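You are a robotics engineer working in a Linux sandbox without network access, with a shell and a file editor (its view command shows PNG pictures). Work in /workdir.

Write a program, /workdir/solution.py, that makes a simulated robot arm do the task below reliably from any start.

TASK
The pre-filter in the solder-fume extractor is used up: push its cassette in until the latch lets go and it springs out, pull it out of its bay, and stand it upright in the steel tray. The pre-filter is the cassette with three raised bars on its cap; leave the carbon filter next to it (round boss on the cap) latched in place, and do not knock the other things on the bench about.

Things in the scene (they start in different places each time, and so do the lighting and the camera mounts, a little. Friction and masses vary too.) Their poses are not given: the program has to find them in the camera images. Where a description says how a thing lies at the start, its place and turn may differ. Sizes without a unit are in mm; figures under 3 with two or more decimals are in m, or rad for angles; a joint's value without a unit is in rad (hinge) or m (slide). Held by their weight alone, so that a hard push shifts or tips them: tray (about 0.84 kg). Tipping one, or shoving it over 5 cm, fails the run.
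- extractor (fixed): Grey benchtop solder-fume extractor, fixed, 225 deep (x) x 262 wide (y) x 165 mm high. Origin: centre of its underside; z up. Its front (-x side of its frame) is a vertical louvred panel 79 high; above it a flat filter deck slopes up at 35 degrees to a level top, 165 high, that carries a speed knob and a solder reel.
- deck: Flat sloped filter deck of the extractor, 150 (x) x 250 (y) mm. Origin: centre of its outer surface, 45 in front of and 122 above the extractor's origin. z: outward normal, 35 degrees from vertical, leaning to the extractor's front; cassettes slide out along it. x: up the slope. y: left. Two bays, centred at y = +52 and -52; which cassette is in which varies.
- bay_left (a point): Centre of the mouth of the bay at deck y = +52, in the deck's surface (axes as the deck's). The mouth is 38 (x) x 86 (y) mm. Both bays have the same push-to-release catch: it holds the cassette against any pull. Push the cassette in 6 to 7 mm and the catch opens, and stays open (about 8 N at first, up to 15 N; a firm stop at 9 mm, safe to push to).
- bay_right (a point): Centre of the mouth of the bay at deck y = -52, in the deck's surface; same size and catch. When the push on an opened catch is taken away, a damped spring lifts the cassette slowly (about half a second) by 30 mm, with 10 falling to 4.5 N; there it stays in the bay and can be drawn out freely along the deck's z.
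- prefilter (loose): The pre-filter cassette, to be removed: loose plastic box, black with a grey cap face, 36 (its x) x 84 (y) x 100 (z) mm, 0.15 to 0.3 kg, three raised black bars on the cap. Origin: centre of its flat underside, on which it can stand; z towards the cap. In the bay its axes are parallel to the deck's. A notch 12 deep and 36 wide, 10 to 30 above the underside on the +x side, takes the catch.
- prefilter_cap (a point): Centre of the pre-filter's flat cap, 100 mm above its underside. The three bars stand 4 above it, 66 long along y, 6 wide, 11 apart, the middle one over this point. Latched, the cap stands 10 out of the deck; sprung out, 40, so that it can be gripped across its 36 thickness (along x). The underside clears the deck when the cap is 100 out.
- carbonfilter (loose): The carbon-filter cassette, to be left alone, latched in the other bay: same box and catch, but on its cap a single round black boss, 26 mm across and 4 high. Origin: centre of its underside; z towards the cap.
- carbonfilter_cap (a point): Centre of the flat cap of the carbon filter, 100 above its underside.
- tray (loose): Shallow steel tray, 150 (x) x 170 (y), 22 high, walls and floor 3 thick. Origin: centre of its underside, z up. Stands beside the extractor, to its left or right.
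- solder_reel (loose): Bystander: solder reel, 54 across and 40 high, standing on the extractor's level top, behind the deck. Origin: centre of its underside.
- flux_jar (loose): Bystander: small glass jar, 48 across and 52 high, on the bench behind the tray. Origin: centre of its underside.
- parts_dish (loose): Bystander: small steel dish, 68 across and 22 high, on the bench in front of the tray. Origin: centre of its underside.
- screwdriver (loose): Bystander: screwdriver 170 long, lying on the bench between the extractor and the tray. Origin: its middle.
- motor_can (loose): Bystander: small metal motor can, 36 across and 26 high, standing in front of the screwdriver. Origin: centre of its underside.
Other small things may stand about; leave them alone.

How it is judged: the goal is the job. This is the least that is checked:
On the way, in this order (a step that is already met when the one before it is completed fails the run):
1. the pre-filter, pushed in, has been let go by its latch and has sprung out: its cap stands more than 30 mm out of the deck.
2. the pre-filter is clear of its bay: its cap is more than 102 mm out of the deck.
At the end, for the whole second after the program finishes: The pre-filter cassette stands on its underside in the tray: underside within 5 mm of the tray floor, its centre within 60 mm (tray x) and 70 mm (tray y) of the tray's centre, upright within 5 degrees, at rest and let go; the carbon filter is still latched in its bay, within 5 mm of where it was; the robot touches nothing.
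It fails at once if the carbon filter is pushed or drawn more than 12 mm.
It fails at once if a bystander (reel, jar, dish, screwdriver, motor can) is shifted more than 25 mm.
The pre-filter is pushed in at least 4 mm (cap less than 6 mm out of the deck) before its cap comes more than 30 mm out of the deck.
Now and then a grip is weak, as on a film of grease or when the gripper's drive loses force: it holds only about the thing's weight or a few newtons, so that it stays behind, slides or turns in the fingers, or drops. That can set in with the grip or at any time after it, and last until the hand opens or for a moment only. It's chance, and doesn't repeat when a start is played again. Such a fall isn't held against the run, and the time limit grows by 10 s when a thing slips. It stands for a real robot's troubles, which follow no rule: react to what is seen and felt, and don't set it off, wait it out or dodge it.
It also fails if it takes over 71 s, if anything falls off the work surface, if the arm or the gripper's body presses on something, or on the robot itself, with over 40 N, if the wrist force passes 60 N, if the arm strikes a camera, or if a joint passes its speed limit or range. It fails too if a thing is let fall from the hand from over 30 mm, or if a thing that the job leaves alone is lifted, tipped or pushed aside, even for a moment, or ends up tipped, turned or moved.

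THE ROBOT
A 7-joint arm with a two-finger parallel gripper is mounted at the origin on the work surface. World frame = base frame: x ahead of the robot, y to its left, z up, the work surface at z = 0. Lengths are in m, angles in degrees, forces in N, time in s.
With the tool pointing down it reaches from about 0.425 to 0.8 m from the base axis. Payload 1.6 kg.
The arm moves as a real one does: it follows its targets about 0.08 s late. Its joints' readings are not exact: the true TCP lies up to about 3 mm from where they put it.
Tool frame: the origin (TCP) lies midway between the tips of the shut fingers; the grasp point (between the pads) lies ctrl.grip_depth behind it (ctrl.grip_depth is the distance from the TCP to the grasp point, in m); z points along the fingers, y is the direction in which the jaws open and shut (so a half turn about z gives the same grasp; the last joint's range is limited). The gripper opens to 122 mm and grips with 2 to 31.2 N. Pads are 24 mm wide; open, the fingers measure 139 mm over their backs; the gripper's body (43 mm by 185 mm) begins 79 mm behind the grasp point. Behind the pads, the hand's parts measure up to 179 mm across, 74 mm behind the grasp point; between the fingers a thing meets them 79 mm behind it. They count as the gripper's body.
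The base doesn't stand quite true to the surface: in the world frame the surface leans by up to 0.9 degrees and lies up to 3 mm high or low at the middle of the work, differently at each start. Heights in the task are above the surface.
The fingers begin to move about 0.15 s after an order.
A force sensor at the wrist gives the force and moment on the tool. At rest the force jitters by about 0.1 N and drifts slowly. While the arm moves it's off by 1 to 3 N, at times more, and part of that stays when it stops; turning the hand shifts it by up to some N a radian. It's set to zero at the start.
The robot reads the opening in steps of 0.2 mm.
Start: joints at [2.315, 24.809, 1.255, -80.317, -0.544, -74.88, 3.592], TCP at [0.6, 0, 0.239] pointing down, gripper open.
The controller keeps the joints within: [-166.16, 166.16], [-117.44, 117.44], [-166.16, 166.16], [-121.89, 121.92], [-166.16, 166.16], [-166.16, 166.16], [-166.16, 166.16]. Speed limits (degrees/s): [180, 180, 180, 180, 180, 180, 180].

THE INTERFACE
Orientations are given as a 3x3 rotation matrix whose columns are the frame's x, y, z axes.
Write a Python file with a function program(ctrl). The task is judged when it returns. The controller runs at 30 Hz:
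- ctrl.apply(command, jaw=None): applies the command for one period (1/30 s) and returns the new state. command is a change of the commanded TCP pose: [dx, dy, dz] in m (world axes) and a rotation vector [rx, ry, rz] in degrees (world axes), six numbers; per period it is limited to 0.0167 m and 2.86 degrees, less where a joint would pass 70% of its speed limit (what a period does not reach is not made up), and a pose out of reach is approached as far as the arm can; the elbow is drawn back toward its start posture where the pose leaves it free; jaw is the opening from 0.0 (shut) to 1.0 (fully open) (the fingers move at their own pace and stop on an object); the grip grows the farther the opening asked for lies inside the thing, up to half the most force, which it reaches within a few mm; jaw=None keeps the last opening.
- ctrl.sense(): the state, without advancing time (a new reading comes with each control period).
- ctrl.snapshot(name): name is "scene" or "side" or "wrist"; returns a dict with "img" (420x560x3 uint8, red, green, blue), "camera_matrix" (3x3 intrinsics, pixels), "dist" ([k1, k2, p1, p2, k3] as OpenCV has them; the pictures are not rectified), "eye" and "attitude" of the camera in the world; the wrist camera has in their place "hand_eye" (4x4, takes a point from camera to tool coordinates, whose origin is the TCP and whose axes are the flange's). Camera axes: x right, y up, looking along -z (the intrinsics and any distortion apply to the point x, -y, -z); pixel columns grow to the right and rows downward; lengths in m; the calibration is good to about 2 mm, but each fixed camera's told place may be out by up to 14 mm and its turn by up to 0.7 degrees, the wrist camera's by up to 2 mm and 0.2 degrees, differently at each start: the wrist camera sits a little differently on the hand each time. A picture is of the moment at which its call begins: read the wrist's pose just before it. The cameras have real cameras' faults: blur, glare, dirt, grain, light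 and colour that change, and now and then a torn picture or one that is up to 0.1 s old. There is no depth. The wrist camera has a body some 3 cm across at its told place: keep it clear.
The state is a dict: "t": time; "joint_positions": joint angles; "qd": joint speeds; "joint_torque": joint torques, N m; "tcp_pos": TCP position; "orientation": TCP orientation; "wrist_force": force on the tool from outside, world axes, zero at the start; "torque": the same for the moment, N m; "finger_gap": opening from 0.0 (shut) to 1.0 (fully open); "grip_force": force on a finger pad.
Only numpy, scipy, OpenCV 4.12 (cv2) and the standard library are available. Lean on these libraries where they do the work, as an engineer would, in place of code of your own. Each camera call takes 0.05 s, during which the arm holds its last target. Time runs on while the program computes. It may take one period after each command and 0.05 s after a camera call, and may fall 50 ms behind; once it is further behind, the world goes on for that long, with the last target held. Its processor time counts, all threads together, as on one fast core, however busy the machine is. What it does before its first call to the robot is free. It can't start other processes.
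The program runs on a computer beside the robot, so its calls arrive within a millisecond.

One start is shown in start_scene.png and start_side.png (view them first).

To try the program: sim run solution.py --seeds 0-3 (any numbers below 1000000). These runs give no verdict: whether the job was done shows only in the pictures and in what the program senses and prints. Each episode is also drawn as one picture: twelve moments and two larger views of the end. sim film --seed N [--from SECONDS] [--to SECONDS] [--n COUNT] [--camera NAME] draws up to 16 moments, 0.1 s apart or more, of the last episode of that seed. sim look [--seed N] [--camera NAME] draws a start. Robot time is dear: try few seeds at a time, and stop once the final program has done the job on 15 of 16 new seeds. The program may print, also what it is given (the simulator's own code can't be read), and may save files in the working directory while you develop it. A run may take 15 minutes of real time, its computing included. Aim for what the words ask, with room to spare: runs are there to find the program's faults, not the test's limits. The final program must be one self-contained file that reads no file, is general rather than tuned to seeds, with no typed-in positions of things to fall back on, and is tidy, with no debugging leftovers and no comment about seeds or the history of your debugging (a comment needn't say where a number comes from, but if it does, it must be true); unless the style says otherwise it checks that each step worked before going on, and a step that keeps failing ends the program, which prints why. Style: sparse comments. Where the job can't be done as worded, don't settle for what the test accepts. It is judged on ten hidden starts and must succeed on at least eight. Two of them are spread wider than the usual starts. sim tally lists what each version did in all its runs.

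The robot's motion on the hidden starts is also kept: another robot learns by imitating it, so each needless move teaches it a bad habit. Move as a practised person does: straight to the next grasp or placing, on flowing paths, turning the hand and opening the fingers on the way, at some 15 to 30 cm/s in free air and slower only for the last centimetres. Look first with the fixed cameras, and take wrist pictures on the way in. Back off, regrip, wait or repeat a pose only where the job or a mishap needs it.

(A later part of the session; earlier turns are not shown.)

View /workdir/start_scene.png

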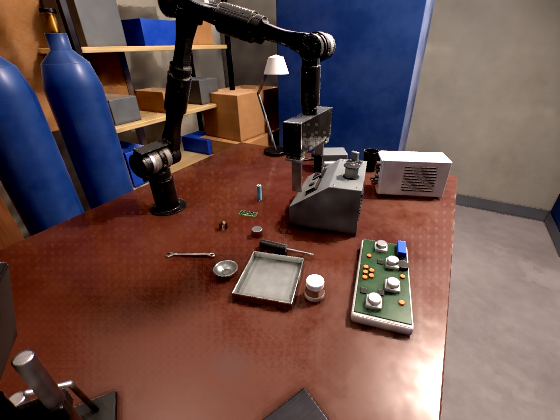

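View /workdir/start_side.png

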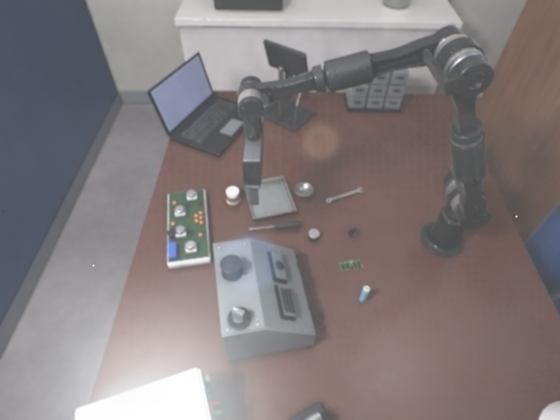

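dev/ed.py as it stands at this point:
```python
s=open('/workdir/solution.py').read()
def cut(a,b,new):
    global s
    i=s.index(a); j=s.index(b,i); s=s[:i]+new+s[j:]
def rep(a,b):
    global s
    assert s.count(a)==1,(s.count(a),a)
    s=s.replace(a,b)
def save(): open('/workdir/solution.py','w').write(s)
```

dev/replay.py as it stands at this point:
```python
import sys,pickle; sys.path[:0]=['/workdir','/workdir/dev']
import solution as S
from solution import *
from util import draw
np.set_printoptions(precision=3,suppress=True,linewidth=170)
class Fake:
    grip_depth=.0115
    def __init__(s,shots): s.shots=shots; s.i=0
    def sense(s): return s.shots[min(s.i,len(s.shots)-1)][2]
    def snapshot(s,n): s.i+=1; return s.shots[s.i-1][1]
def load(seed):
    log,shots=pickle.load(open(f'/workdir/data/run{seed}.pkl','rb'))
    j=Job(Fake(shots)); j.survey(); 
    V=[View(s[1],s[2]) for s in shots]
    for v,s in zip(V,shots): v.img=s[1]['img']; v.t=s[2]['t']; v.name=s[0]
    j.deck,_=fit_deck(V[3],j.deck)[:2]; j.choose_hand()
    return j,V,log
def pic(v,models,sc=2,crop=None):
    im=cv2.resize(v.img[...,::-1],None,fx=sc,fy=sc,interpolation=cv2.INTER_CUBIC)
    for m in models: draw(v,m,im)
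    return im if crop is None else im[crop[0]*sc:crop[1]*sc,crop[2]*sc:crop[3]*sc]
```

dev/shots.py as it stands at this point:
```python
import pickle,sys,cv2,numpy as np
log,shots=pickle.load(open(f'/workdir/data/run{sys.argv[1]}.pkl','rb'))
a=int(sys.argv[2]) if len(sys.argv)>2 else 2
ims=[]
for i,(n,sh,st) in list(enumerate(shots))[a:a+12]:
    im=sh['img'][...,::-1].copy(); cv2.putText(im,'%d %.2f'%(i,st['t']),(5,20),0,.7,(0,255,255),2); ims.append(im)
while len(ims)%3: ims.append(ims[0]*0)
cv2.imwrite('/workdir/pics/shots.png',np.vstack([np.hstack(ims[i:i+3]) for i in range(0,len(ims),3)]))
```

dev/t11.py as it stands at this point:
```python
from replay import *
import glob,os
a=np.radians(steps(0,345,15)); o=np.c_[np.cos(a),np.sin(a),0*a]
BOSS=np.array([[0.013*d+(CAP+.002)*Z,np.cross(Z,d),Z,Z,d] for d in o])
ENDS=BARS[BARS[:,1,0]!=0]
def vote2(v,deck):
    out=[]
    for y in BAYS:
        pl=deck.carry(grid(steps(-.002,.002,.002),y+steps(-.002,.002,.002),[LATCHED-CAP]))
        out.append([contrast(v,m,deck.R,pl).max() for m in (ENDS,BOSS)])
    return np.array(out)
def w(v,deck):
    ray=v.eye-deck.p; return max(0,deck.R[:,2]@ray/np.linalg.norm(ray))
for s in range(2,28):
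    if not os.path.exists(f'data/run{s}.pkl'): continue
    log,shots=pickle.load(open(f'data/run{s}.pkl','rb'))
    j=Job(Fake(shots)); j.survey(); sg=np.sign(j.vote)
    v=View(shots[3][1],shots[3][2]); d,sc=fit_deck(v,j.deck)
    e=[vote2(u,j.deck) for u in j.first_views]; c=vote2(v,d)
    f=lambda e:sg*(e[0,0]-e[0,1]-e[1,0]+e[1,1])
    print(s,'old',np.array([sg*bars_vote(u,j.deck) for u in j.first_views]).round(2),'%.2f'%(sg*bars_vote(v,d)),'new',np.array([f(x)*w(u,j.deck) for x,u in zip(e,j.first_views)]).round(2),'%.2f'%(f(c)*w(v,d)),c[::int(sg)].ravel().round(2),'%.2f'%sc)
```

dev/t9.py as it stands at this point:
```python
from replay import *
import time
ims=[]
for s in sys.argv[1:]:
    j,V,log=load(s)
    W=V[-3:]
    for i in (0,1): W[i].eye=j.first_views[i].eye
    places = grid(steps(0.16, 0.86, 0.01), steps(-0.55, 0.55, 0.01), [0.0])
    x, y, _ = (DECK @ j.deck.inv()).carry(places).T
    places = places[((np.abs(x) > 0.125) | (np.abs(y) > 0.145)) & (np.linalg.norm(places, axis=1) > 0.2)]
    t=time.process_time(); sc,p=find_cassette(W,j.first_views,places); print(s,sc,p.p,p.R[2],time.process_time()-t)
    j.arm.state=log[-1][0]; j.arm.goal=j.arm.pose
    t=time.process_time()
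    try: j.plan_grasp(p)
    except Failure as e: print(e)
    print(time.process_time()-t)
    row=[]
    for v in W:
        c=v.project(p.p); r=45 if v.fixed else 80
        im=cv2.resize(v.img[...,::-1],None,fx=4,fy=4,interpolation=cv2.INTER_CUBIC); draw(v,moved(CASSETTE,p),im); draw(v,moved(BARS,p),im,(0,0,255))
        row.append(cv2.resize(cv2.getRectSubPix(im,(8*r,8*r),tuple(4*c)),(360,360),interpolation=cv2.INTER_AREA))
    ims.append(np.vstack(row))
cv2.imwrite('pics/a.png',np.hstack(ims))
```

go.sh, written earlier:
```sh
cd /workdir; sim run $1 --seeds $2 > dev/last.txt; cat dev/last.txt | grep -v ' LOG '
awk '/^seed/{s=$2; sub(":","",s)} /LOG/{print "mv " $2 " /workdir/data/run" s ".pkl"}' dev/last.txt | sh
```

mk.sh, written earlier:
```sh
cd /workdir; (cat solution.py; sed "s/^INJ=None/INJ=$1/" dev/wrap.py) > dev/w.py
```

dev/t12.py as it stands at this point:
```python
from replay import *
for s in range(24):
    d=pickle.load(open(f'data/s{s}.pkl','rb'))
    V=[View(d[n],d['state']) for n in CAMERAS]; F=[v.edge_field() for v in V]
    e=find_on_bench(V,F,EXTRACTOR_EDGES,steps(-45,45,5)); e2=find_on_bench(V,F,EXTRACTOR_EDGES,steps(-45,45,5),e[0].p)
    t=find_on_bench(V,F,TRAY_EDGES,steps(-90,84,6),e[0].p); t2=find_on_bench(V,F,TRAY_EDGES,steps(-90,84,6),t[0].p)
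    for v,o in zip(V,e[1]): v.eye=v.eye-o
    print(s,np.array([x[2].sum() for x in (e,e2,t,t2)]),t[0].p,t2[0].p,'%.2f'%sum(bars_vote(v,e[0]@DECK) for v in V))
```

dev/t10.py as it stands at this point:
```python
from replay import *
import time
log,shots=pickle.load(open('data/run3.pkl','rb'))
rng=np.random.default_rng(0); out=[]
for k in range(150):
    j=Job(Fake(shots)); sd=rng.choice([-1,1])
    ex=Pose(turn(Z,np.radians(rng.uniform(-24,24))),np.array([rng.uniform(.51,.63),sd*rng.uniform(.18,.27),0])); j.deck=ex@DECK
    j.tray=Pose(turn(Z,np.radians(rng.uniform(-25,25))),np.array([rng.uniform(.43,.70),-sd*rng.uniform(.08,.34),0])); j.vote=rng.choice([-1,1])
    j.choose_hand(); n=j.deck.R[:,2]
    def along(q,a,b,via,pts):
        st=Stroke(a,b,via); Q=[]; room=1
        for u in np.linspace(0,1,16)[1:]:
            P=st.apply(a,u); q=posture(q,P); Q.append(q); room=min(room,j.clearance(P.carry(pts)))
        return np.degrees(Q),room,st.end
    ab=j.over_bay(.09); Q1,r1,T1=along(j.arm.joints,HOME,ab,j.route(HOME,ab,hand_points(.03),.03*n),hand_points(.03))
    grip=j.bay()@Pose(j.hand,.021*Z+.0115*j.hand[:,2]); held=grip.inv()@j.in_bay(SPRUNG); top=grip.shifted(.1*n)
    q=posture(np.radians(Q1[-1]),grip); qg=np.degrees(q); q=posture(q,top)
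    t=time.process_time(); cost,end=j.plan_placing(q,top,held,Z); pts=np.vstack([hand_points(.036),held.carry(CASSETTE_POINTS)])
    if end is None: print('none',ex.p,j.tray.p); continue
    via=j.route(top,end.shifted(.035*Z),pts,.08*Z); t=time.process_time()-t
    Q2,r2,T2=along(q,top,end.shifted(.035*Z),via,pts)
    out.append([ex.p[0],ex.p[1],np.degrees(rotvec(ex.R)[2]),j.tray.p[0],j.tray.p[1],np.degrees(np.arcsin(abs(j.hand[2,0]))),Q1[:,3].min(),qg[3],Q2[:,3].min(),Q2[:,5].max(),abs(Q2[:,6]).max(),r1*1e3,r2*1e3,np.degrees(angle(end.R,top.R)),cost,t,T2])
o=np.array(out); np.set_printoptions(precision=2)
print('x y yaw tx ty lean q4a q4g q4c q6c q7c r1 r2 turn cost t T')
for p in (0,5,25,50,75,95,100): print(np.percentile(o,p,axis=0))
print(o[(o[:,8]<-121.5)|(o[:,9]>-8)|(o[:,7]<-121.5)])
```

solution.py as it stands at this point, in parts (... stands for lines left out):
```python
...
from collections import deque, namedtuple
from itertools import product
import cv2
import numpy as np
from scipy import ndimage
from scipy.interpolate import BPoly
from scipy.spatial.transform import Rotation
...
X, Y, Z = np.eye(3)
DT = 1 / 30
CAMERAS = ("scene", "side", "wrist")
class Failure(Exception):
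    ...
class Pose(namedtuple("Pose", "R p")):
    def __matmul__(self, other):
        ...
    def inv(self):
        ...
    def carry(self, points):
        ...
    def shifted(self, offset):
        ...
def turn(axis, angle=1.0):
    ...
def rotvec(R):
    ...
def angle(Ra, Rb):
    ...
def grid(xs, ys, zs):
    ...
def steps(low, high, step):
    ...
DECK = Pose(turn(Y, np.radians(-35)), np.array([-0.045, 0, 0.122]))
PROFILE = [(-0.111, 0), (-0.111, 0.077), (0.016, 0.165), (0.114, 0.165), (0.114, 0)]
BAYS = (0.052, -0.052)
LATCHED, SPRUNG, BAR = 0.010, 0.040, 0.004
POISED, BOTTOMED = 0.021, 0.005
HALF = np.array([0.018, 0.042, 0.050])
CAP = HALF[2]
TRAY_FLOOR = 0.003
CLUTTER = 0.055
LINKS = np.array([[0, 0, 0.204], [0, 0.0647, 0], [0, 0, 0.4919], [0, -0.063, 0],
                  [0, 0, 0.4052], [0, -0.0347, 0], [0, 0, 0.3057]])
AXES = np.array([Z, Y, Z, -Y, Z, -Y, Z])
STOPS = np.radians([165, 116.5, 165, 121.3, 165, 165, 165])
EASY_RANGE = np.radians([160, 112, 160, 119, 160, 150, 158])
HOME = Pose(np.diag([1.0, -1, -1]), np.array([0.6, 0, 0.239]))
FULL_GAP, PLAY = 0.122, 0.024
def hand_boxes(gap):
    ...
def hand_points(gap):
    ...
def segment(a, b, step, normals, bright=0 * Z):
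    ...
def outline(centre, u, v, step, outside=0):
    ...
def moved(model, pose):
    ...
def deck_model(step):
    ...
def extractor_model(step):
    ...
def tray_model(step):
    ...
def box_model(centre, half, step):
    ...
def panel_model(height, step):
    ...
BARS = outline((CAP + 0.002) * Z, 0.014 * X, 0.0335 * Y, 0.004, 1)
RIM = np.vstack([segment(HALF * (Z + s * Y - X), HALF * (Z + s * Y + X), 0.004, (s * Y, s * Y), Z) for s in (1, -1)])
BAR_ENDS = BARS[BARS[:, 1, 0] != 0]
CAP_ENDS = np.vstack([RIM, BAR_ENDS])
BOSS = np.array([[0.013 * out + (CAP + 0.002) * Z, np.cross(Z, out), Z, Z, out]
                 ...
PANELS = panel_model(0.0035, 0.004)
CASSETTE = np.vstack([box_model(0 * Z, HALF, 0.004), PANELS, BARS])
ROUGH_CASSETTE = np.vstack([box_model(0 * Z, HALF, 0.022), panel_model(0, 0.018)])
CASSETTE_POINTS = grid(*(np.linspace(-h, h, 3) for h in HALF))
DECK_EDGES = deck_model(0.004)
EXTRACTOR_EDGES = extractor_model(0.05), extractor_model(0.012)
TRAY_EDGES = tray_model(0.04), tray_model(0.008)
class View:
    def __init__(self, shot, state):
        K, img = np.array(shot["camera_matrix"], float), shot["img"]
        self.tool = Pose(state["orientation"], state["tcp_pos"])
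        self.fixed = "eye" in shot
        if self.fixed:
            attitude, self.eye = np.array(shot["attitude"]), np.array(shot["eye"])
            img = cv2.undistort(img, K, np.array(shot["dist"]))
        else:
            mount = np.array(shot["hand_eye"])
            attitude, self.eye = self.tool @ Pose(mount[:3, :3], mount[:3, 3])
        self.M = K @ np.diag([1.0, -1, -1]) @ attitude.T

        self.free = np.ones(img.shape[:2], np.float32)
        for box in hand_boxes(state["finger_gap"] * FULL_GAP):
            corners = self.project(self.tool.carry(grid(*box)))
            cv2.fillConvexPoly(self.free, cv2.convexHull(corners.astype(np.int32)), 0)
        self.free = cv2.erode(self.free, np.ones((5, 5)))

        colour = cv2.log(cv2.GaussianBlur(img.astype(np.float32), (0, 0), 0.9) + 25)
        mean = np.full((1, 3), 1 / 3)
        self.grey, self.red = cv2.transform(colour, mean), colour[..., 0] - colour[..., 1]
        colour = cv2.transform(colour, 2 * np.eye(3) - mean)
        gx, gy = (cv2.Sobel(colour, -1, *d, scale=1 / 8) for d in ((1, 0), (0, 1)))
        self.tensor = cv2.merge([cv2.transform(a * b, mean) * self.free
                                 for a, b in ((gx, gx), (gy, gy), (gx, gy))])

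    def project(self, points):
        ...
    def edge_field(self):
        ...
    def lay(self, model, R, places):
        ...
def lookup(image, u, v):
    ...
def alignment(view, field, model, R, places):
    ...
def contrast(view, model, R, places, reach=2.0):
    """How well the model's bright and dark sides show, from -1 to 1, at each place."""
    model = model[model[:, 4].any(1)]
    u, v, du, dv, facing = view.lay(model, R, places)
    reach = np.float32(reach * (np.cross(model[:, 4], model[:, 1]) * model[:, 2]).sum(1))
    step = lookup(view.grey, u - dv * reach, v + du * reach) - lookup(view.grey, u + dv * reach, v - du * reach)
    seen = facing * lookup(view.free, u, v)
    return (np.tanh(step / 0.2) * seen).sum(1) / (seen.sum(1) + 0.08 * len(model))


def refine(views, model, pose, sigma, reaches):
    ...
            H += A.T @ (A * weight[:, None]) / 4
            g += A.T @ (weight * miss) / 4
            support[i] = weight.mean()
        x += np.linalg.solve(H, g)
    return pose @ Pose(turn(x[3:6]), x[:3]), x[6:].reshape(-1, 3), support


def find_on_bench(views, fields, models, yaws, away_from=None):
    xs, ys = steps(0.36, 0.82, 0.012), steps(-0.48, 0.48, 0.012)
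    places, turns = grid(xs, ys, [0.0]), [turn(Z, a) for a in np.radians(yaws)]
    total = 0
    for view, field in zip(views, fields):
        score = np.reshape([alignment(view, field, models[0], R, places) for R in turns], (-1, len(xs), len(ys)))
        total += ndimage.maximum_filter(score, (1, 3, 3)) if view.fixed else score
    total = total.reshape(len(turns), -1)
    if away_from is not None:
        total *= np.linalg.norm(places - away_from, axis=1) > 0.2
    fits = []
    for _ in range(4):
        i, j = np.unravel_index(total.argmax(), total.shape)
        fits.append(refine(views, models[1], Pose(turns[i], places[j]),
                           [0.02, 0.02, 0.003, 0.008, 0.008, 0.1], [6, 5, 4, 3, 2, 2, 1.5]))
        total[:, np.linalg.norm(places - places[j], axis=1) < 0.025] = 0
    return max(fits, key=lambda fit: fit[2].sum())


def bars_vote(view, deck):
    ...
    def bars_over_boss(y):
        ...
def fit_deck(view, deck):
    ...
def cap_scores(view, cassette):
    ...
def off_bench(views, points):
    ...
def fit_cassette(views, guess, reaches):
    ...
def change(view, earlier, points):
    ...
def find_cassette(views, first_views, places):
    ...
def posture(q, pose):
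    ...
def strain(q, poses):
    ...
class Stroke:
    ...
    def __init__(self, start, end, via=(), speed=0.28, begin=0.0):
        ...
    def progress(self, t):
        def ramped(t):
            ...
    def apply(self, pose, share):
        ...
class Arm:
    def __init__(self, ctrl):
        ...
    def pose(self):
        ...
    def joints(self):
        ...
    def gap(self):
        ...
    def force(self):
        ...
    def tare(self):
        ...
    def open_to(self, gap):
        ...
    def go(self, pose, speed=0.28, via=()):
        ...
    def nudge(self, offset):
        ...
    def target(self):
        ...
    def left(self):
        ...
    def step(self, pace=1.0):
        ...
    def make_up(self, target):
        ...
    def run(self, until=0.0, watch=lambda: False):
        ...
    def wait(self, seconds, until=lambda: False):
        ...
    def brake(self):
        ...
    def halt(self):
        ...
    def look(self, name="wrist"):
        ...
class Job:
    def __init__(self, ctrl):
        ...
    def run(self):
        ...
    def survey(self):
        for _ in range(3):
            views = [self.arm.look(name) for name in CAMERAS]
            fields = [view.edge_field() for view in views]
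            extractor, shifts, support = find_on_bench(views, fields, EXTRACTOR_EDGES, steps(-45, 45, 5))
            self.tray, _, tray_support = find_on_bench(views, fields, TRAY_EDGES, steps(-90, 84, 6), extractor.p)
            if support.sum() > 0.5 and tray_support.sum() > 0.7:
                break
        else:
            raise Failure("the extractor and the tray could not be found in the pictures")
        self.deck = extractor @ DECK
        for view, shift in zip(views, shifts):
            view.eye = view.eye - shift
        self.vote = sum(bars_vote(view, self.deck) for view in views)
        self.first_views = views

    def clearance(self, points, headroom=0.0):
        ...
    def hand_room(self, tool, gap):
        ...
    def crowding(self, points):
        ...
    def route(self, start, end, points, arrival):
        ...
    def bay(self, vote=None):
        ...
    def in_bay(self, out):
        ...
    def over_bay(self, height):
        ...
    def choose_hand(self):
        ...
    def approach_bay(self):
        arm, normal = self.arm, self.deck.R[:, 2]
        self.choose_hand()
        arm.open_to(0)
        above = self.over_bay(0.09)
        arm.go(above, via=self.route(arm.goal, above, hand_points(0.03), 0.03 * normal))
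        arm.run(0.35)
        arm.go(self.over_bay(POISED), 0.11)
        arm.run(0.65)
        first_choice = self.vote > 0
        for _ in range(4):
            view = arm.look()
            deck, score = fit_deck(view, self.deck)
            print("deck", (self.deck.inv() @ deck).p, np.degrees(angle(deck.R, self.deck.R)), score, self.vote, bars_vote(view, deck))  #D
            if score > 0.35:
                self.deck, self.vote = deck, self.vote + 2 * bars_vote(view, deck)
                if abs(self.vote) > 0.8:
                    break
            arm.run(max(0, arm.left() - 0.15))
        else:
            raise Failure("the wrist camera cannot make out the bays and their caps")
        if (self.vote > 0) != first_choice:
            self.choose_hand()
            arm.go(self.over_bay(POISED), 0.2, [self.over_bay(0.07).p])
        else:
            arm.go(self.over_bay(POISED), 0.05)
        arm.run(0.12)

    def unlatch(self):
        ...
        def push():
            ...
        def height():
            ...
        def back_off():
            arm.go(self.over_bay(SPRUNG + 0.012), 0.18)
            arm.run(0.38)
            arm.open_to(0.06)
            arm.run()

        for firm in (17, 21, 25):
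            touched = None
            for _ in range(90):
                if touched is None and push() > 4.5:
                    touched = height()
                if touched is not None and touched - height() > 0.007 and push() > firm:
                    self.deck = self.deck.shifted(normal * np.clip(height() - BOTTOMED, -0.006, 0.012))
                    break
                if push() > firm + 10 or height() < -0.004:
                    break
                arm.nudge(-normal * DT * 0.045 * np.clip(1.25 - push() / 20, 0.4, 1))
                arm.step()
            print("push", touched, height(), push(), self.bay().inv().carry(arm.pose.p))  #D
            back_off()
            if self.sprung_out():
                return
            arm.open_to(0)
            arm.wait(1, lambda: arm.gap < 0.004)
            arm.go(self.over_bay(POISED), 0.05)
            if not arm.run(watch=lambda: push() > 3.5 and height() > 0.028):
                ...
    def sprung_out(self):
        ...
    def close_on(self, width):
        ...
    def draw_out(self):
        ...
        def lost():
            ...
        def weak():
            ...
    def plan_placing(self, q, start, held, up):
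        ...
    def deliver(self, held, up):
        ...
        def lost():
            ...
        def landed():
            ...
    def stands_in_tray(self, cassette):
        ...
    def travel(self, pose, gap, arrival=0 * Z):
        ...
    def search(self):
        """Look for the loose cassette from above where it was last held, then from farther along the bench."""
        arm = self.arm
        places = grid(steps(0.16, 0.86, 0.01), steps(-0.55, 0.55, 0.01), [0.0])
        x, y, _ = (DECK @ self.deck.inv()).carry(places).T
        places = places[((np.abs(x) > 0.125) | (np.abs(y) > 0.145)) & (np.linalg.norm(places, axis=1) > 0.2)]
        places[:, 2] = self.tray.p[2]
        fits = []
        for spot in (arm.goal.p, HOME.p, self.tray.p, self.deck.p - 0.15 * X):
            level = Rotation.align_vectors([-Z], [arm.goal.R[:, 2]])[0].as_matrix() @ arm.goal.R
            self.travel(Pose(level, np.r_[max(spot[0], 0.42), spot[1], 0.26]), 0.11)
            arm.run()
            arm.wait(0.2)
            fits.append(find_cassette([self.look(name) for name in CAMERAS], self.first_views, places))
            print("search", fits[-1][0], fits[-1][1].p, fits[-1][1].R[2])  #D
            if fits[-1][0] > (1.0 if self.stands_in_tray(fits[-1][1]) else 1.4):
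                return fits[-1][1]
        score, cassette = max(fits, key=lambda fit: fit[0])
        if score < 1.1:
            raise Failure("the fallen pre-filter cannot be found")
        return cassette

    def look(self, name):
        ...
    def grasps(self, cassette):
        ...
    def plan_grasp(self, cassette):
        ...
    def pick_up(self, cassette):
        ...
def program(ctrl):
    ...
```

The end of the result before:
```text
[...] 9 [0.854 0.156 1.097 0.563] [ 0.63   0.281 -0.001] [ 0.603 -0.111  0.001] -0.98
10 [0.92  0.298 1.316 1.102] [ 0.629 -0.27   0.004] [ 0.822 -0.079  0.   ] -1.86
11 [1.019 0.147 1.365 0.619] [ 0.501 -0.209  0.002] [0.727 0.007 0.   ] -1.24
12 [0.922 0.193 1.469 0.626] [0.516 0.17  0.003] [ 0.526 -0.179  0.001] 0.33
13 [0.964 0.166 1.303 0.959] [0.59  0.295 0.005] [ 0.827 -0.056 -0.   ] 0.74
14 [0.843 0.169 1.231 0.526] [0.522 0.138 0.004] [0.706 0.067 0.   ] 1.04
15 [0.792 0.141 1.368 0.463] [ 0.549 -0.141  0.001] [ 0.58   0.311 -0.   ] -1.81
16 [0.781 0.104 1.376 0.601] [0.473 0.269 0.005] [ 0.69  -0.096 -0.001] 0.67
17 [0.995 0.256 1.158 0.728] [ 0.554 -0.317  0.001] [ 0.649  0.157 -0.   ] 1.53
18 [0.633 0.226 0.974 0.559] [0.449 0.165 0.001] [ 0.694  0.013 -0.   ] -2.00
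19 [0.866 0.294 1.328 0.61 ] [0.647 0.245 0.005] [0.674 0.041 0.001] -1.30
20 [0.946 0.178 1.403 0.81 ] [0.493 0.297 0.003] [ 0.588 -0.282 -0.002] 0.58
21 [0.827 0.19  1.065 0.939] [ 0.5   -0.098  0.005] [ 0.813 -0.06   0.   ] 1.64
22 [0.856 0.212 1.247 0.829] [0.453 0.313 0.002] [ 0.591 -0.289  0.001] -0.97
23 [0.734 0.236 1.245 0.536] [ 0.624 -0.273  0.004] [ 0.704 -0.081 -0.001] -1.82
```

```bash
cd /workdir; python3 - <<'E'
import sys; sys.path.insert(0,'dev')
from ed import *
rep("def find_on_bench(views, fields, models, yaws, away_from=None):\n",'''def mottling(views, pose):
    """How much the colour varies over a patch that would be the tray's floor."""
    patch = pose.carry(grid(steps(-0.06, 0.06, 0.01), steps(-0.07, 0.07, 0.01), [0.01]))
    return np.median([lookup(view.red, *view.project(patch).T[:, None]).std() for view in views])


def find_on_bench(views, fields, models, yaws, away_from=None):
    """The best few fits of a thing that stands on the bench."""
''')
rep("    return max(fits, key=lambda fit: fit[2].sum())\n","    return fits\n")
rep("steps(0.36, 0.82, 0.012)","steps(0.36, 0.78, 0.012)")
cut("            extractor, shifts, support = find_on_bench","                break\n        else:\n            raise Failure(\"the extractor",'''            fits = find_on_bench(views, fields, EXTRACTOR_EDGES, steps(-45, 45, 5))
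            extractor, shifts, support = max(fits, key=lambda fit: fit[2].sum())
            fits = find_on_bench(views, fields, TRAY_EDGES, steps(-90, 84, 6), extractor.p)
            score, self.tray = max(((edges.sum() - 4 * mottling(views, pose), pose) for pose, _, edges in fits),
                                   key=lambda fit: fit[0])
            print("survey", support.sum(), score, extractor.p, np.degrees(rotvec(extractor.R)[2]), self.tray.p)  #D
            if support.sum() > 0.45 and score > 0.55:
''')
save()
E
cat > dev/t12.py <<'E'
from replay import *
for s in range(24):
    d=pickle.load(open(f'data/s{s}.pkl','rb'))
    V=[View(d[n],d['state']) for n in CAMERAS]; F=[v.edge_field() for v in V]
    e=max(find_on_bench(V,F,EXTRACTOR_EDGES,steps(-45,45,5)),key=lambda f:f[2].sum())
    key=lambda f:f[2].sum()-4*mottling(V,f[0])
    t=max(find_on_bench(V,F,TRAY_EDGES,steps(-90,84,6),e[0].p),key=key); t2=max(find_on_bench(V,F,TRAY_EDGES,steps(-90,84,6),t[0].p),key=key)
    print(s,np.array([key(t),mottling(V,t[0]),key(t2),mottling(V,t2[0])]),t[0].p,t2[0].p)
E
export OMP_NUM_THREADS=1 OPENBLAS_NUM_THREADS=1; python3 dev/t12.py;  bash dev/mk.sh "(0.8,2.2,42,.4)"; bash dev/go.sh dev/w.py 28-33 | grep -v "^    \(fits\|guesses\|push\|grip\)"
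```

```text
0 [0.964 0.02  0.378 0.015] [ 0.542 -0.179  0.004] [0.57  0.287 0.001]
1 [1.255 0.011 0.741 0.014] [0.658 0.269 0.003] [ 0.558 -0.161  0.001]
2 [1.056 0.012 0.598 0.021] [ 0.596 -0.132  0.002] [ 0.538  0.16  -0.001]
3 [1.347 0.01  0.724 0.018] [0.583 0.255 0.005] [ 0.564 -0.164 -0.   ]
4 [1.223 0.027 0.665 0.029] [ 0.636 -0.3    0.005] [ 0.628  0.17  -0.001]
5 [1.32  0.027 0.643 0.026] [ 0.669  0.175 -0.001] [ 0.497 -0.172 -0.   ]
6 [1.32  0.014 0.507 0.016] [ 0.675 -0.122  0.005] [ 0.56   0.445 -0.001]
7 [1.307 0.015 0.741 0.016] [0.672 0.245 0.007] [ 0.53  -0.141  0.   ]
8 [1.205 0.006 0.359 0.011] [ 0.642 -0.118 -0.003] [ 0.571  0.276 -0.001]
9 [0.996 0.025 0.496 0.016] [ 0.63   0.281 -0.001] [ 0.62  -0.264 -0.   ]
10 [1.285 0.002 0.68  0.009] [ 0.629 -0.276  0.001] [ 0.644  0.182 -0.001]
11 [1.226 0.035 0.436 0.046] [ 0.501 -0.209  0.002] [0.727 0.007 0.   ]
12 [1.336 0.033 0.542 0.021] [0.516 0.17  0.003] [ 0.526 -0.179  0.001]
13 [1.287 0.004 0.606 0.045] [0.59  0.295 0.005] [ 0.483 -0.144  0.002]
14 [1.17  0.015 0.396 0.032] [0.522 0.138 0.004] [0.706 0.067 0.   ]
15 [1.353 0.004 0.373 0.023] [ 0.549 -0.141  0.001] [ 0.58   0.311 -0.   ]
16 [1.306 0.017 0.427 0.028] [0.473 0.269 0.005] [ 0.547 -0.195  0.001]
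17 [1.121 0.009 0.536 0.048] [ 0.554 -0.317  0.001] [ 0.649  0.157 -0.   ]
18 [0.934 0.01  0.417 0.026] [0.449 0.165 0.001] [ 0.571 -0.158 -0.001]
19 [1.276 0.013 0.484 0.027] [0.647 0.245 0.005] [ 0.587 -0.275 -0.001]
20 [1.371 0.008 0.726 0.012] [0.493 0.297 0.003] [ 0.674  0.043 -0.001]
21 [1.023 0.01  0.398 0.01 ] [ 0.5   -0.098  0.005] [ 0.581  0.283 -0.001]
22 [1.217 0.008 0.672 0.039] [0.453 0.313 0.002] [ 0.591 -0.289  0.001]
23 [1.102 0.036 0.304 0.058] [ 0.624 -0.273  0.004] [ 0.704 -0.081 -0.001]
seed 28: ran (4.28 s, 0.37 s of it while the program computed)
  peaks (forces smoothed over 0.04 s; joint_speed as a share of its limit): {'wrist_N': 2.02, 'joint_speed': 0.24}
  printed:
    inject at 1.50
    survey 0.6033356891950827 1.0181506522350727 [0.6    0.248  0.0017] -16.04987848945797 [ 0.6449 -0.195   0.004 ]
    deck [ 0.0014 -0.0045  0.0009] 0.2089479123078984 0.31699064 1.3129226632216247 0.21360388872389516
    deck [ 0.0017 -0.0048  0.0005] 0.1421677513461619 0.25806117 1.3129226632216247 0.03072332440311039
    deck [ 0.0013 -0.0044  0.0014] 0.1216174487684885 0.27976456 1.3129226632216247 -0.1372461553664343
    deck [ 0.0012 -0.0043  0.0014] 0.2120595339563677 0.28094792 1.3129226632216247 -0.08176906197993372
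    Stopped: the wrist camera cannot make out the bays and their caps.
    q4 min -106.8  q6 max -40.6  q7 absmax 9
seed 29: ran (17.62 s, 1.0 s of it while the program computed)
  peaks (forces smoothed over 0.04 s; joint_speed as a share of its limit): {'wrist_N': 20.34, 'joint_speed': 0.49}
  printed:
    inject at 1.32
    survey 0.5417604200706136 1.248121936885525 [0.5444 0.2277 0.0012] -8.390541687871766 [ 0.5749 -0.3099  0.0071]
    deck [-0.0014 -0.0031 -0.0021] 0.569363016080537 0.8020923 -1.423667459445134 -0.9666614063019933
    cap [0.    0.002 0.002] 0.83465725 0.29571888
    cap [0.    0.002 0.002] 0.63383776 0.42712274
    The pre-filter fell from the fingers.
    search 1.9205256932457027 [ 0.4077 -0.1142  0.0184] [ 0.9984 -0.0227  0.0516]
    grasp 2.0087684779186534 [-0. -1. -0.] [0.7071 0.     0.7071] [-0.0021  0.      0.0219] [0. 0. 1.]
    near 1.5639107491139952 [ 0.0029  0.005  -0.0001] 1.7777458864439177 [ 0.9996 -0.0023  0.0297]
    reach [ 0.     -0.0007  0.0005] [-0.5929  0.6771 -0.2388]
    down 1.5495518901535525 [-0.0003 -0.0013 -0.0007] [-0.1862  1.1784  4.6517]
    stands 0.77137166
    The pre-filter stands in the tray.
    q4 min -117.0  q6 max -35.7  q7 absmax 150
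seed 30: ran (24.9 s, 1.2 s of it while the program computed)
  peaks (forces smoothed over 0.04 s; joint_speed as a share of its limit): {'wrist_N': 22.51, 'joint_speed': 0.71}
  printed:
    inject at 0.96
    survey 0.9117497247884632 1.4256676408595683 [ 0.5547  0.2242 -0.0018] 3.0834927468366344 [ 0.6121 -0.1611 -0.0009]
    deck [ 0.0009 -0.0055 -0.0046] 0.16332197771801565 0.80749464 1.3055425778699232 0.7229415774030151
    cap [ 0.     0.001 -0.002] 0.76797736 0.552805
    cap [0.    0.002 0.   ] 0.7252584 0.21711868
    The pre-filter fell from the fingers.
    search 2.3587180999199866 [0.3289 0.1425 0.0138] [ 0.9992  0.0408 -0.0034]
    grasp 7.967362099522896 [0. 1. 0.] [0.9659 0.     0.2588] [-0.0051  0.      0.0087] [1. 0. 0.]
    near 2.1869918901592253 [-0.0019  0.0017 -0.0002] 0.596833513127536 [0.9994 0.0355 0.004 ]
    reach [0.0002 0.     0.0006] [0.6206 0.1585 0.0466]
    down 0.03724596445533884 [ 0.0007 -0.0002  0.0011] [-0.0363 -0.2538  7.6931]
    grasp 4.908001647136258 [0. 1. 0.] [0.866 0.    0.5  ] [-0.004   0.      0.0168] [0. 0. 1.]
    near 2.0400422240481304 [ 0.0004 -0.0001  0.0019] 0.6770906826633096 [ 1.      0.0067 -0.0066]
    reach [ 0.0012 -0.0004  0.0055] [-0.9265  0.0081 -0.8393]
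    down 1.7228965794606792 [0.0013 0.0063 0.0031] [-0.2585  1.7161  4.9959]
    stands 0.6672247
    The pre-filter stands in the tray.
    q4 min -118.1  q6 max -39.4  q7 absmax 132
seed 31: ran (9.89 s, 0.97 s of it while the program computed)
  peaks (forces smoothed over 0.04 s; joint_speed as a share of its limit): {'wrist_N': 21.71, 'joint_speed': 0.69}
  printed:
    inject at 1.39
    survey 0.7658004130390255 1.305789414138181 [ 0.5755 -0.2494  0.0023] -0.9302008063326839 [0.5779 0.1808 0.0063]
    deck [-0.001   0.0039 -0.0058] 0.26434334733673487 0.7651967 -1.2264118377856528 -0.8926899742251866
    cap [ 0.    -0.003  0.002] 0.7976013 0.6399416
    cap [ 0.    -0.003  0.   ] 0.77762365 0.5452887
    The pre-filter fell from the fingers.
    search 1.753629454219737 [0.22   0.146  0.0215] [ 1.     -0.0059 -0.0075]
    Stopped: the fallen pre-filter lies where the hand cannot take it.
    q4 min -113.0  q6 max -28.8  q7 absmax 97
seed 32: ran (18.39 s, 1.04 s of it while the program computed)
  peaks (forces smoothed over 0.04 s; joint_speed as a share of its limit): {'wrist_N': 23.53, 'joint_speed': 0.74}
  printed:
    inject at 1.02
    survey 0.9364500907552378 1.1609569469815826 [ 0.5756 -0.2003  0.0035] -6.432821198160023 [0.6031 0.3169 0.005 ]
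    deck [ 0.001   0.0018 -0.004 ] 0.02188851328559701 0.88555056 0.9544700546156226 1.2329830929889918
    cap [ 0.    -0.002  0.002] 0.68420905 0.4613843
    cap [ 0.    -0.003  0.002] 0.71041703 0.065114066
    The pre-filter fell from the fingers.
    search 2.813661473764745 [ 0.2715 -0.0199  0.018 ] [ 0.9998 -0.005  -0.0177]
    grasp 4.100143429511012 [0. 1. 0.] [0.866 0.    0.5  ] [-0.004   0.      0.0168] [0. 0. 1.]
    near 2.563493098372372 [-0.0001 -0.0022  0.0003] 0.021948177130800967 [ 0.9998 -0.0047 -0.0177]
    reach [0.0004 0.0001 0.0003] [-0.1152  0.4584  0.4423]
    down 1.6032792593903444 [ 0.0017 -0.0031 -0.0014] [-1.2151  0.1224  4.884 ]
    stands 0.7508732
    The pre-filter stands in the tray.
    q4 min -120.4  q6 max -26.1  q7 absmax 156
seed 33: ran (17.88 s, 1.07 s of it while the program computed)
  peaks (forces smoothed over 0.04 s; joint_speed as a share of its limit): {'wrist_N': 21.94, 'joint_speed': 0.53}
  printed:
    inject at 1.60
    survey 0.8436937023657807 1.1282427958226737 [ 0.5715 -0.2309  0.0002] -8.762588730950583 [ 0.6369  0.155  -0.0009]
    deck [ 0.0004 -0.0001 -0.0029] 0.09986997006818327 0.8054457 0.6175715678286364 0.9703635736719375
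    cap [ 0.    -0.003  0.002] 0.75072277 0.5550908
    cap [ 0.    -0.003  0.002] 0.78489435 0.19390632
    The pre-filter fell from the fingers.
    search 1.9628275761509228 [0.6091 0.1608 0.0228] [ 0.9993 -0.0365  0.0128]
    grasp 3.5785326101573185 [-0. -1. -0.] [0.7071 0.     0.7071] [-0.0021  0.      0.0219] [0. 0. 1.]
    near 1.7875283809615221 [ 0.0013 -0.0007 -0.0024] 1.1819837553913213 [ 0.9997 -0.0207  0.0144]
    reach [ 0.     -0.0001  0.0001] [-0.3164  0.5714 -0.2421]
    down 1.5588851572806224 [ 0.0007 -0.0017  0.002 ] [-0.241  -0.7976  5.4441]
    stands 0.60048085
    The pre-filter stands in the tray.
    q4 min -117.8  q6 max -26.6  q7 absmax 133
seed 28 drawn, picture: /workdir/pics/film_62_28.png
seed 29 drawn, picture: /workdir/pics/film_62_29.png
seed 30 drawn, picture: /workdir/pics/film_62_30.png
seed 31 drawn, picture: /workdir/pics/film_62_31.png
seed 32 drawn, picture: /workdir/pics/film_62_32.png
seed 33 drawn, picture: /workdir/pics/film_62_33.png
6 run
```

```bash
cd /workdir; python3 dev/shots.py 28 1; for s in 28 31; do cp data/run$s.pkl data/run9$s.pkl; done; python3 - <<'E'
import pickle,numpy as np
np.set_printoptions(precision=0,suppress=True,linewidth=150)
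for s in (30,31,32,18,27):
    log,shots=pickle.load(open(f'data/run{s}.pkl','rb'))
    qd=np.array([l[0]['qd'] for l in log]); i=np.abs(qd).max(1).argmax(); print(s,round(log[i][0]['t'],2),qd[i],log[i][0]['joint_positions'],log[i][0]['tcp_pos']*1000,[round(x[2]['t'],1) for x in shots])
E
```

View /workdir/pics/shots.png

View /workdir/pics/film_62_31.png

```text
30 21.68 [ -53.   20.   36.  -28.   76.   24. -127.] [ -44.   25.   19. -100.   41.  -46.  -86.] [ 612. -163.  159.] [0.0, 0.1, 0.1, 2.5, 4.2, 5.6, 7.9, 8.0, 8.0, 10.7, 10.7, 10.8, 17.7, 17.8, 17.8, 23.6]
31 6.76 [ 28.   1.  15.   6. -33.  -7. 100.] [  -9.    3.   -4. -113.    9.  -41.   72.] [ 490. -119.  231.] [0.0, 0.1, 0.1, 2.4, 4.1, 5.5, 7.9, 7.9, 8.0]
32 15.04 [ 36.  49. -37.  13. -89.   5. 119.] [  57.   27.  -16. -112.  -68.  -34.  114.] [573. 285. 163.] [0.0, 0.1, 0.1, 2.5, 4.2, 5.6, 7.8, 7.9, 8.0, 10.6, 10.6, 10.7, 17.0]
18 9.33 [ 59.  -6. -14.  -4. -54. -15. 101.] [   1.    7.  -25. -117.   17.  -25.   69.] [ 475. -212.  204.] [0.0, 0.1, 0.1, 2.5, 4.1, 5.5, 7.5, 8.6, 10.9, 12.5]
27 15.0 [ -69.    1.   42.  -35.  102.   23. -118.] [   8.   24.   11. -102.   34.  -43.   95.] [543. 281. 133.] [0.0, 0.1, 0.1, 2.5, 4.1, 5.5, 9.1, 9.2, 9.2, 11.1, 11.1, 11.2, 16.8]
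```

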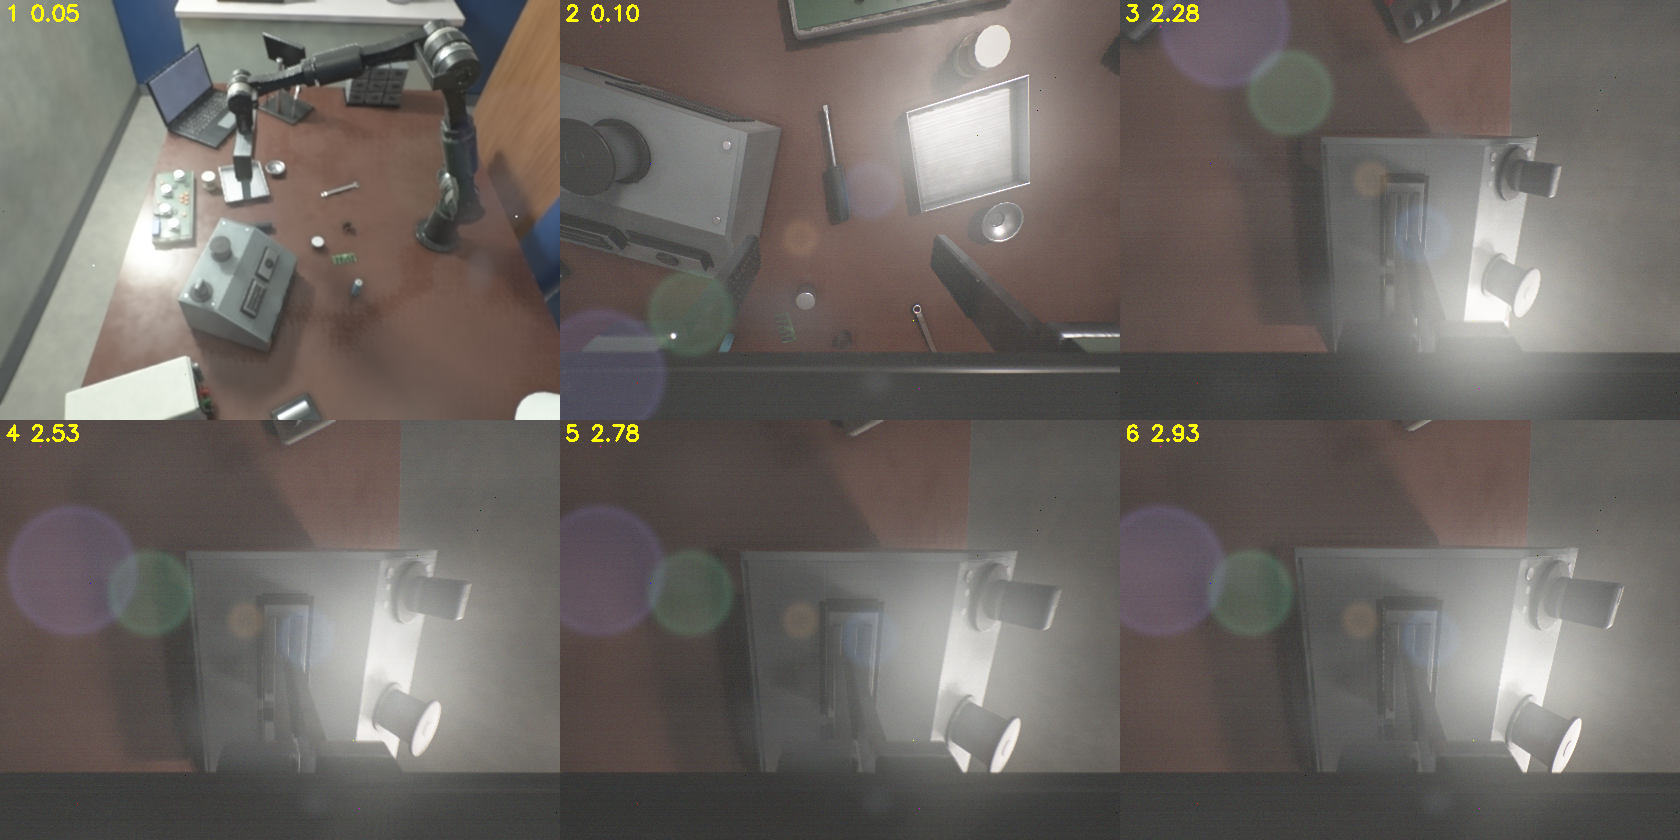

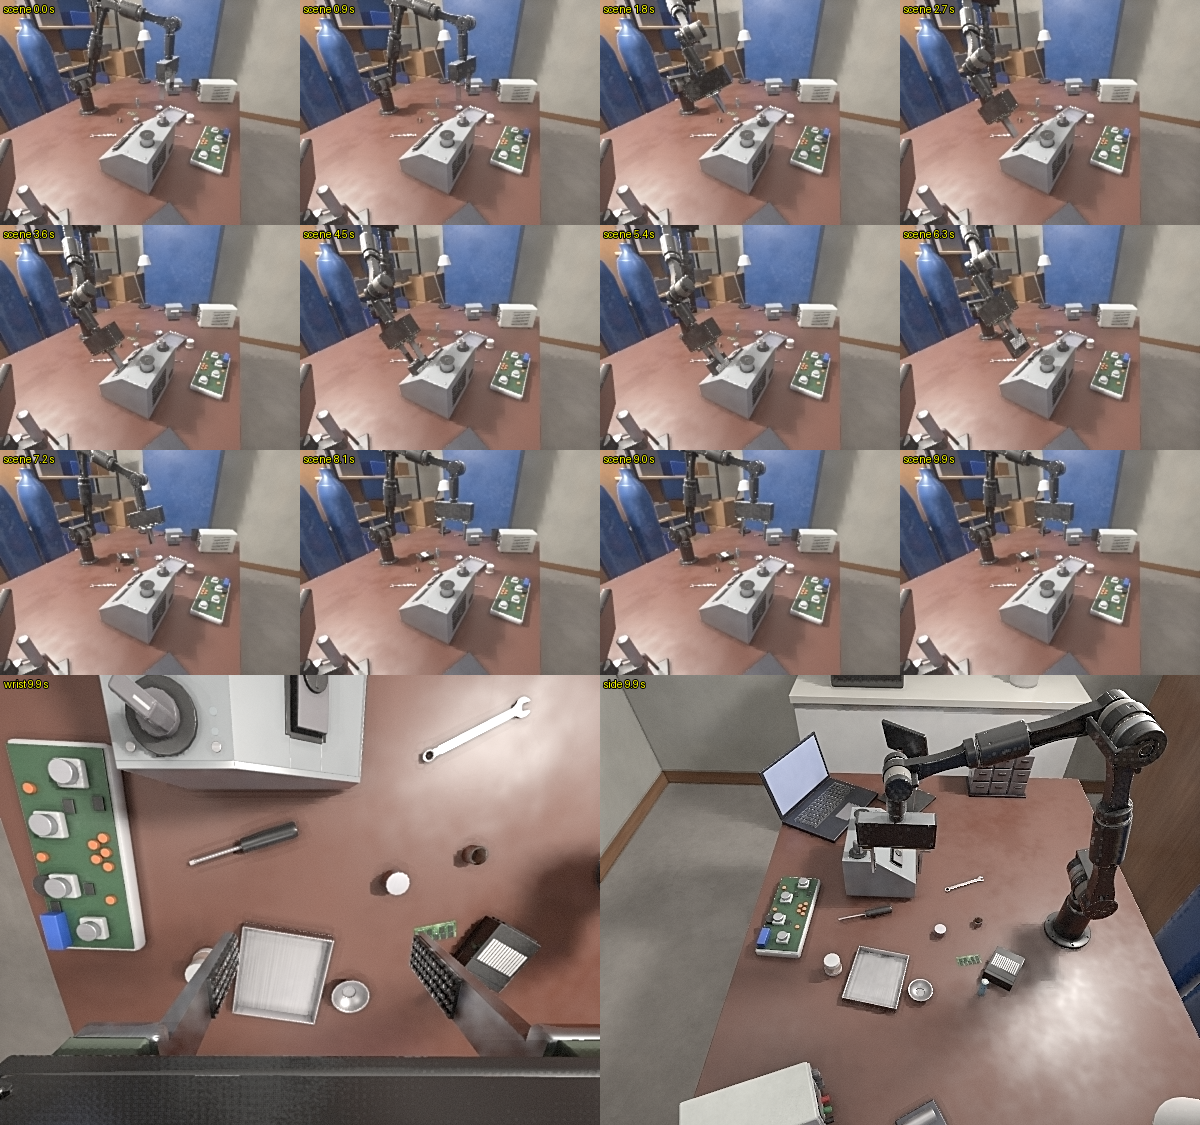

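```bash
cd /workdir; python3 - <<'E'
import sys; sys.path.insert(0,'dev')
from ed import *
rep('''        colour = cv2.transform(colour, 2 * np.eye(3) - mean)
''','''        detail = np.abs(self.grey - cv2.blur(self.grey, (9, 9)))
        self.relief = (4 * cv2.blur(detail, (61, 61))).clip(0.05, 0.2)
        colour = cv2.transform(colour, 2 * np.eye(3) - mean)
''')
rep("np.tanh(step / 0.2) * seen","np.tanh(step / lookup(view.relief, u, v).clip(0.05)) * seen")
rep('''        arm.open_to(0)
        above = self.over_bay(0.09)
        arm.go(above, via=self.route(arm.goal, above, hand_points(0.03), 0.03 * normal))
        arm.run(0.35)
''','''        self.travel(self.over_bay(0.09), FULL_GAP, 0.03 * normal)
        arm.run(0.35)
        arm.open_to(0)
''')
rep("            if score > 0.35:\n","            if score > 0.25:\n")
save()
E
cat > dev/t11.py <<'E'
from replay import *
import os,io,contextlib
for s in range(2,34):
    if not os.path.exists(f'data/run{s}.pkl'): continue
    log,shots=pickle.load(open(f'data/run{s}.pkl','rb'))
    with contextlib.redirect_stdout(io.StringIO()):
        j=Job(Fake(shots)); j.survey(); sg=np.sign(j.vote)
        V=[View(x[1],x[2]) for x in shots[3:5]]; d,sc=fit_deck(V[0],j.deck)
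        wrong=fit_deck(V[0],j.deck.shifted(.03*j.deck.R[:,0]))[1]
        j.deck=d; a=cap_scores(V[0],j.in_bay(SPRUNG)); b=cap_scores(V[1],j.in_bay(SPRUNG))
    print(s,'vote %.2f %.2f deck %.2f wrong %.2f'%(abs(j.vote),sg*bars_vote(V[0],d),sc,wrong),'latched',np.array(a),'sprung',np.array(b))
E
export OMP_NUM_THREADS=1 OPENBLAS_NUM_THREADS=1; python3 dev/t11.py; python3 dev/t9.py 908 915 916 919 920 924 931| grep "^9"; sed -i 's/hand_points(.03)/hand_points(.122)/g' dev/t10.py; python3 dev/t10.py | grep -v survey| head -9
```

```text
2 vote 1.31 -0.07 deck 0.59 wrong 0.16 latched [0.611 0.487] sprung [0.058 0.359]
3 vote 0.62 1.12 deck 0.86 wrong 0.31 latched [0.112 0.759] sprung [0.78  0.543]
4 vote 1.57 0.86 deck 0.89 wrong 0.22 latched [0.144 0.797] sprung [0.707 0.486]
5 vote 0.71 0.88 deck 0.80 wrong 0.30 latched [0.156 0.697] sprung [0.627 0.331]
6 vote 1.67 0.90 deck 0.80 wrong 0.22 latched [0.182 0.737] sprung [0.66 0.32]
7 vote 0.59 1.00 deck 0.81 wrong 0.30 latched [0.16  0.728] sprung [0.686 0.287]
8 vote 1.61 0.62 deck 0.73 wrong 0.15 latched [0.232 0.629] sprung [0.664 0.09 ]
9 vote 0.99 0.96 deck 0.83 wrong 0.30 latched [0.612 0.756] sprung [0.68  0.518]
10 vote 1.93 1.11 deck 0.86 wrong 0.30 latched [0.191 0.805] sprung [0.819 0.533]
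11 vote 1.27 0.90 deck 0.71 wrong 0.21 latched [0.193 0.585] sprung [0.615 0.1  ]
12 vote 0.33 1.18 deck 0.88 wrong 0.34 latched [-0.003  0.843] sprung [0.831 0.168]
13 vote 0.72 1.18 deck 0.81 wrong 0.31 latched [0.124 0.776] sprung [0.718 0.405]
14 vote 1.04 1.10 deck 0.89 wrong 0.32 latched [0.724 0.844] sprung [0.851 0.704]
15 vote 1.83 1.32 deck 0.86 wrong 0.20 latched [0.053 0.845] sprung [0.81  0.308]
16 vote 0.67 1.40 deck 0.90 wrong 0.31 latched [0.58  0.825] sprung [0.787 0.476]
17 vote 1.54 1.01 deck 0.83 wrong 0.22 latched [0.658 0.77 ] sprung [0.67 0.45]
18 vote 2.01 1.12 deck 0.77 wrong 0.27 latched [0.494 0.812] sprung [0.817 0.627]
19 vote 1.31 1.09 deck 0.80 wrong 0.29 latched [0.001 0.802] sprung [0.814 0.456]
20 vote 0.60 0.83 deck 0.88 wrong 0.31 latched [0.594 0.779] sprung [0.786 0.531]
21 vote 1.64 0.79 deck 0.81 wrong 0.26 latched [0.722 0.841] sprung [0.852 0.666]
24 vote 1.01 1.35 deck 0.88 wrong 0.31 latched [0.54  0.827] sprung [0.742 0.607]
25 vote 0.84 1.02 deck 0.80 wrong 0.23 latched [0.066 0.797] sprung [0.786 0.567]
26 vote 1.76 0.86 deck 0.76 wrong 0.30 latched [0.031 0.721] sprung [0.802 0.344]
27 vote 0.40 -0.23 deck 0.60 wrong 0.30 latched [0.109 0.042] sprung [0.204 0.271]
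28 vote 1.64 0.42 deck 0.66 wrong 0.20 latched [0.357 0.675] sprung [0.29  0.561]
29 vote 1.52 0.97 deck 0.81 wrong 0.20 latched [0.127 0.852] sprung [0.843 0.296]
30 vote 1.31 0.72 deck 0.81 wrong 0.25 latched [0.164 0.811] sprung [0.758 0.35 ]
31 vote 1.30 0.90 deck 0.80 wrong 0.28 latched [0.601 0.772] sprung [0.814 0.596]
32 vote 0.95 1.25 deck 0.89 wrong 0.34 latched [0.167 0.787] sprung [0.686 0.397]
33 vote 0.65 1.01 deck 0.82 wrong 0.30 latched [0.183 0.765] sprung [0.748 0.473]
908 1.755211396646727 [ 0.608 -0.337  0.055] [-0.005 -0.017 -1.   ] 0.4826738850000001
915 2.3523319948937718 [0.275 0.038 0.036] [-0.001  1.    -0.01 ] 0.52139176
916 1.902171587634447 [0.446 0.156 0.037] [0.962 0.254 0.102] 0.5197829890000003
919 1.2291128914702532 [ 0.327 -0.207  0.016] [0.993 0.118 0.024] 0.5370227139999995
920 1.0130672733602504 [0.812 0.185 0.02 ] [0.998 0.01  0.055] 0.4930524500000004
924 2.327515692201462 [ 0.319 -0.093  0.013] [ 1.    -0.005 -0.005] 0.5203203810000003
931 1.851535941396271 [0.22  0.146 0.021] [ 1.    -0.005 -0.007] 0.5098903740000003
x y yaw tx ty lean q4a q4g q4c q6c q7c r1 r2 turn cost t T
[   0.51   -0.27  -23.99    0.43   -0.34    0.   -124.46 -123.02 -123.05  -71.32   21.68   16.7    12.     35.      0.61    0.01    1.33]
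[   0.52   -0.26  -21.13    0.45   -0.32    0.   -120.21 -119.31 -122.07  -58.07   40.37   20.56   15.56   35.      0.61    0.01    1.66]
[   0.54   -0.22  -10.14    0.48   -0.23    0.   -118.2  -117.75 -119.16  -51.28   77.45   22.94   22.34   35.      0.61    0.01    2.  ]
[   0.58    0.19    2.14    0.56   -0.1     5.   -117.15 -116.73 -117.18  -46.33   93.71   25.29   27.27   35.      0.61    0.02    2.26]
[   0.6     0.23   11.21    0.62    0.2    20.   -113.78 -113.95 -114.65  -39.48  106.23   35.83   31.1    35.      0.61    0.02    2.52]
[   0.62    0.27   20.99    0.69    0.29   35.   -102.43 -102.34 -106.83  -30.72  123.57   56.14   36.53   37.99    0.66    0.02    2.83]
[  0.63   0.27  23.77   0.7    0.34  35.   -92.89 -94.   -99.62 -24.1  134.88  63.41  38.    56.44   0.99   0.03   3.08]
[[   0.56    0.27   20.5     0.54   -0.24   35.   -117.78 -116.   -122.47  -45.39   69.61   56.06   33.27   37.99    0.66    0.02    2.42]
```

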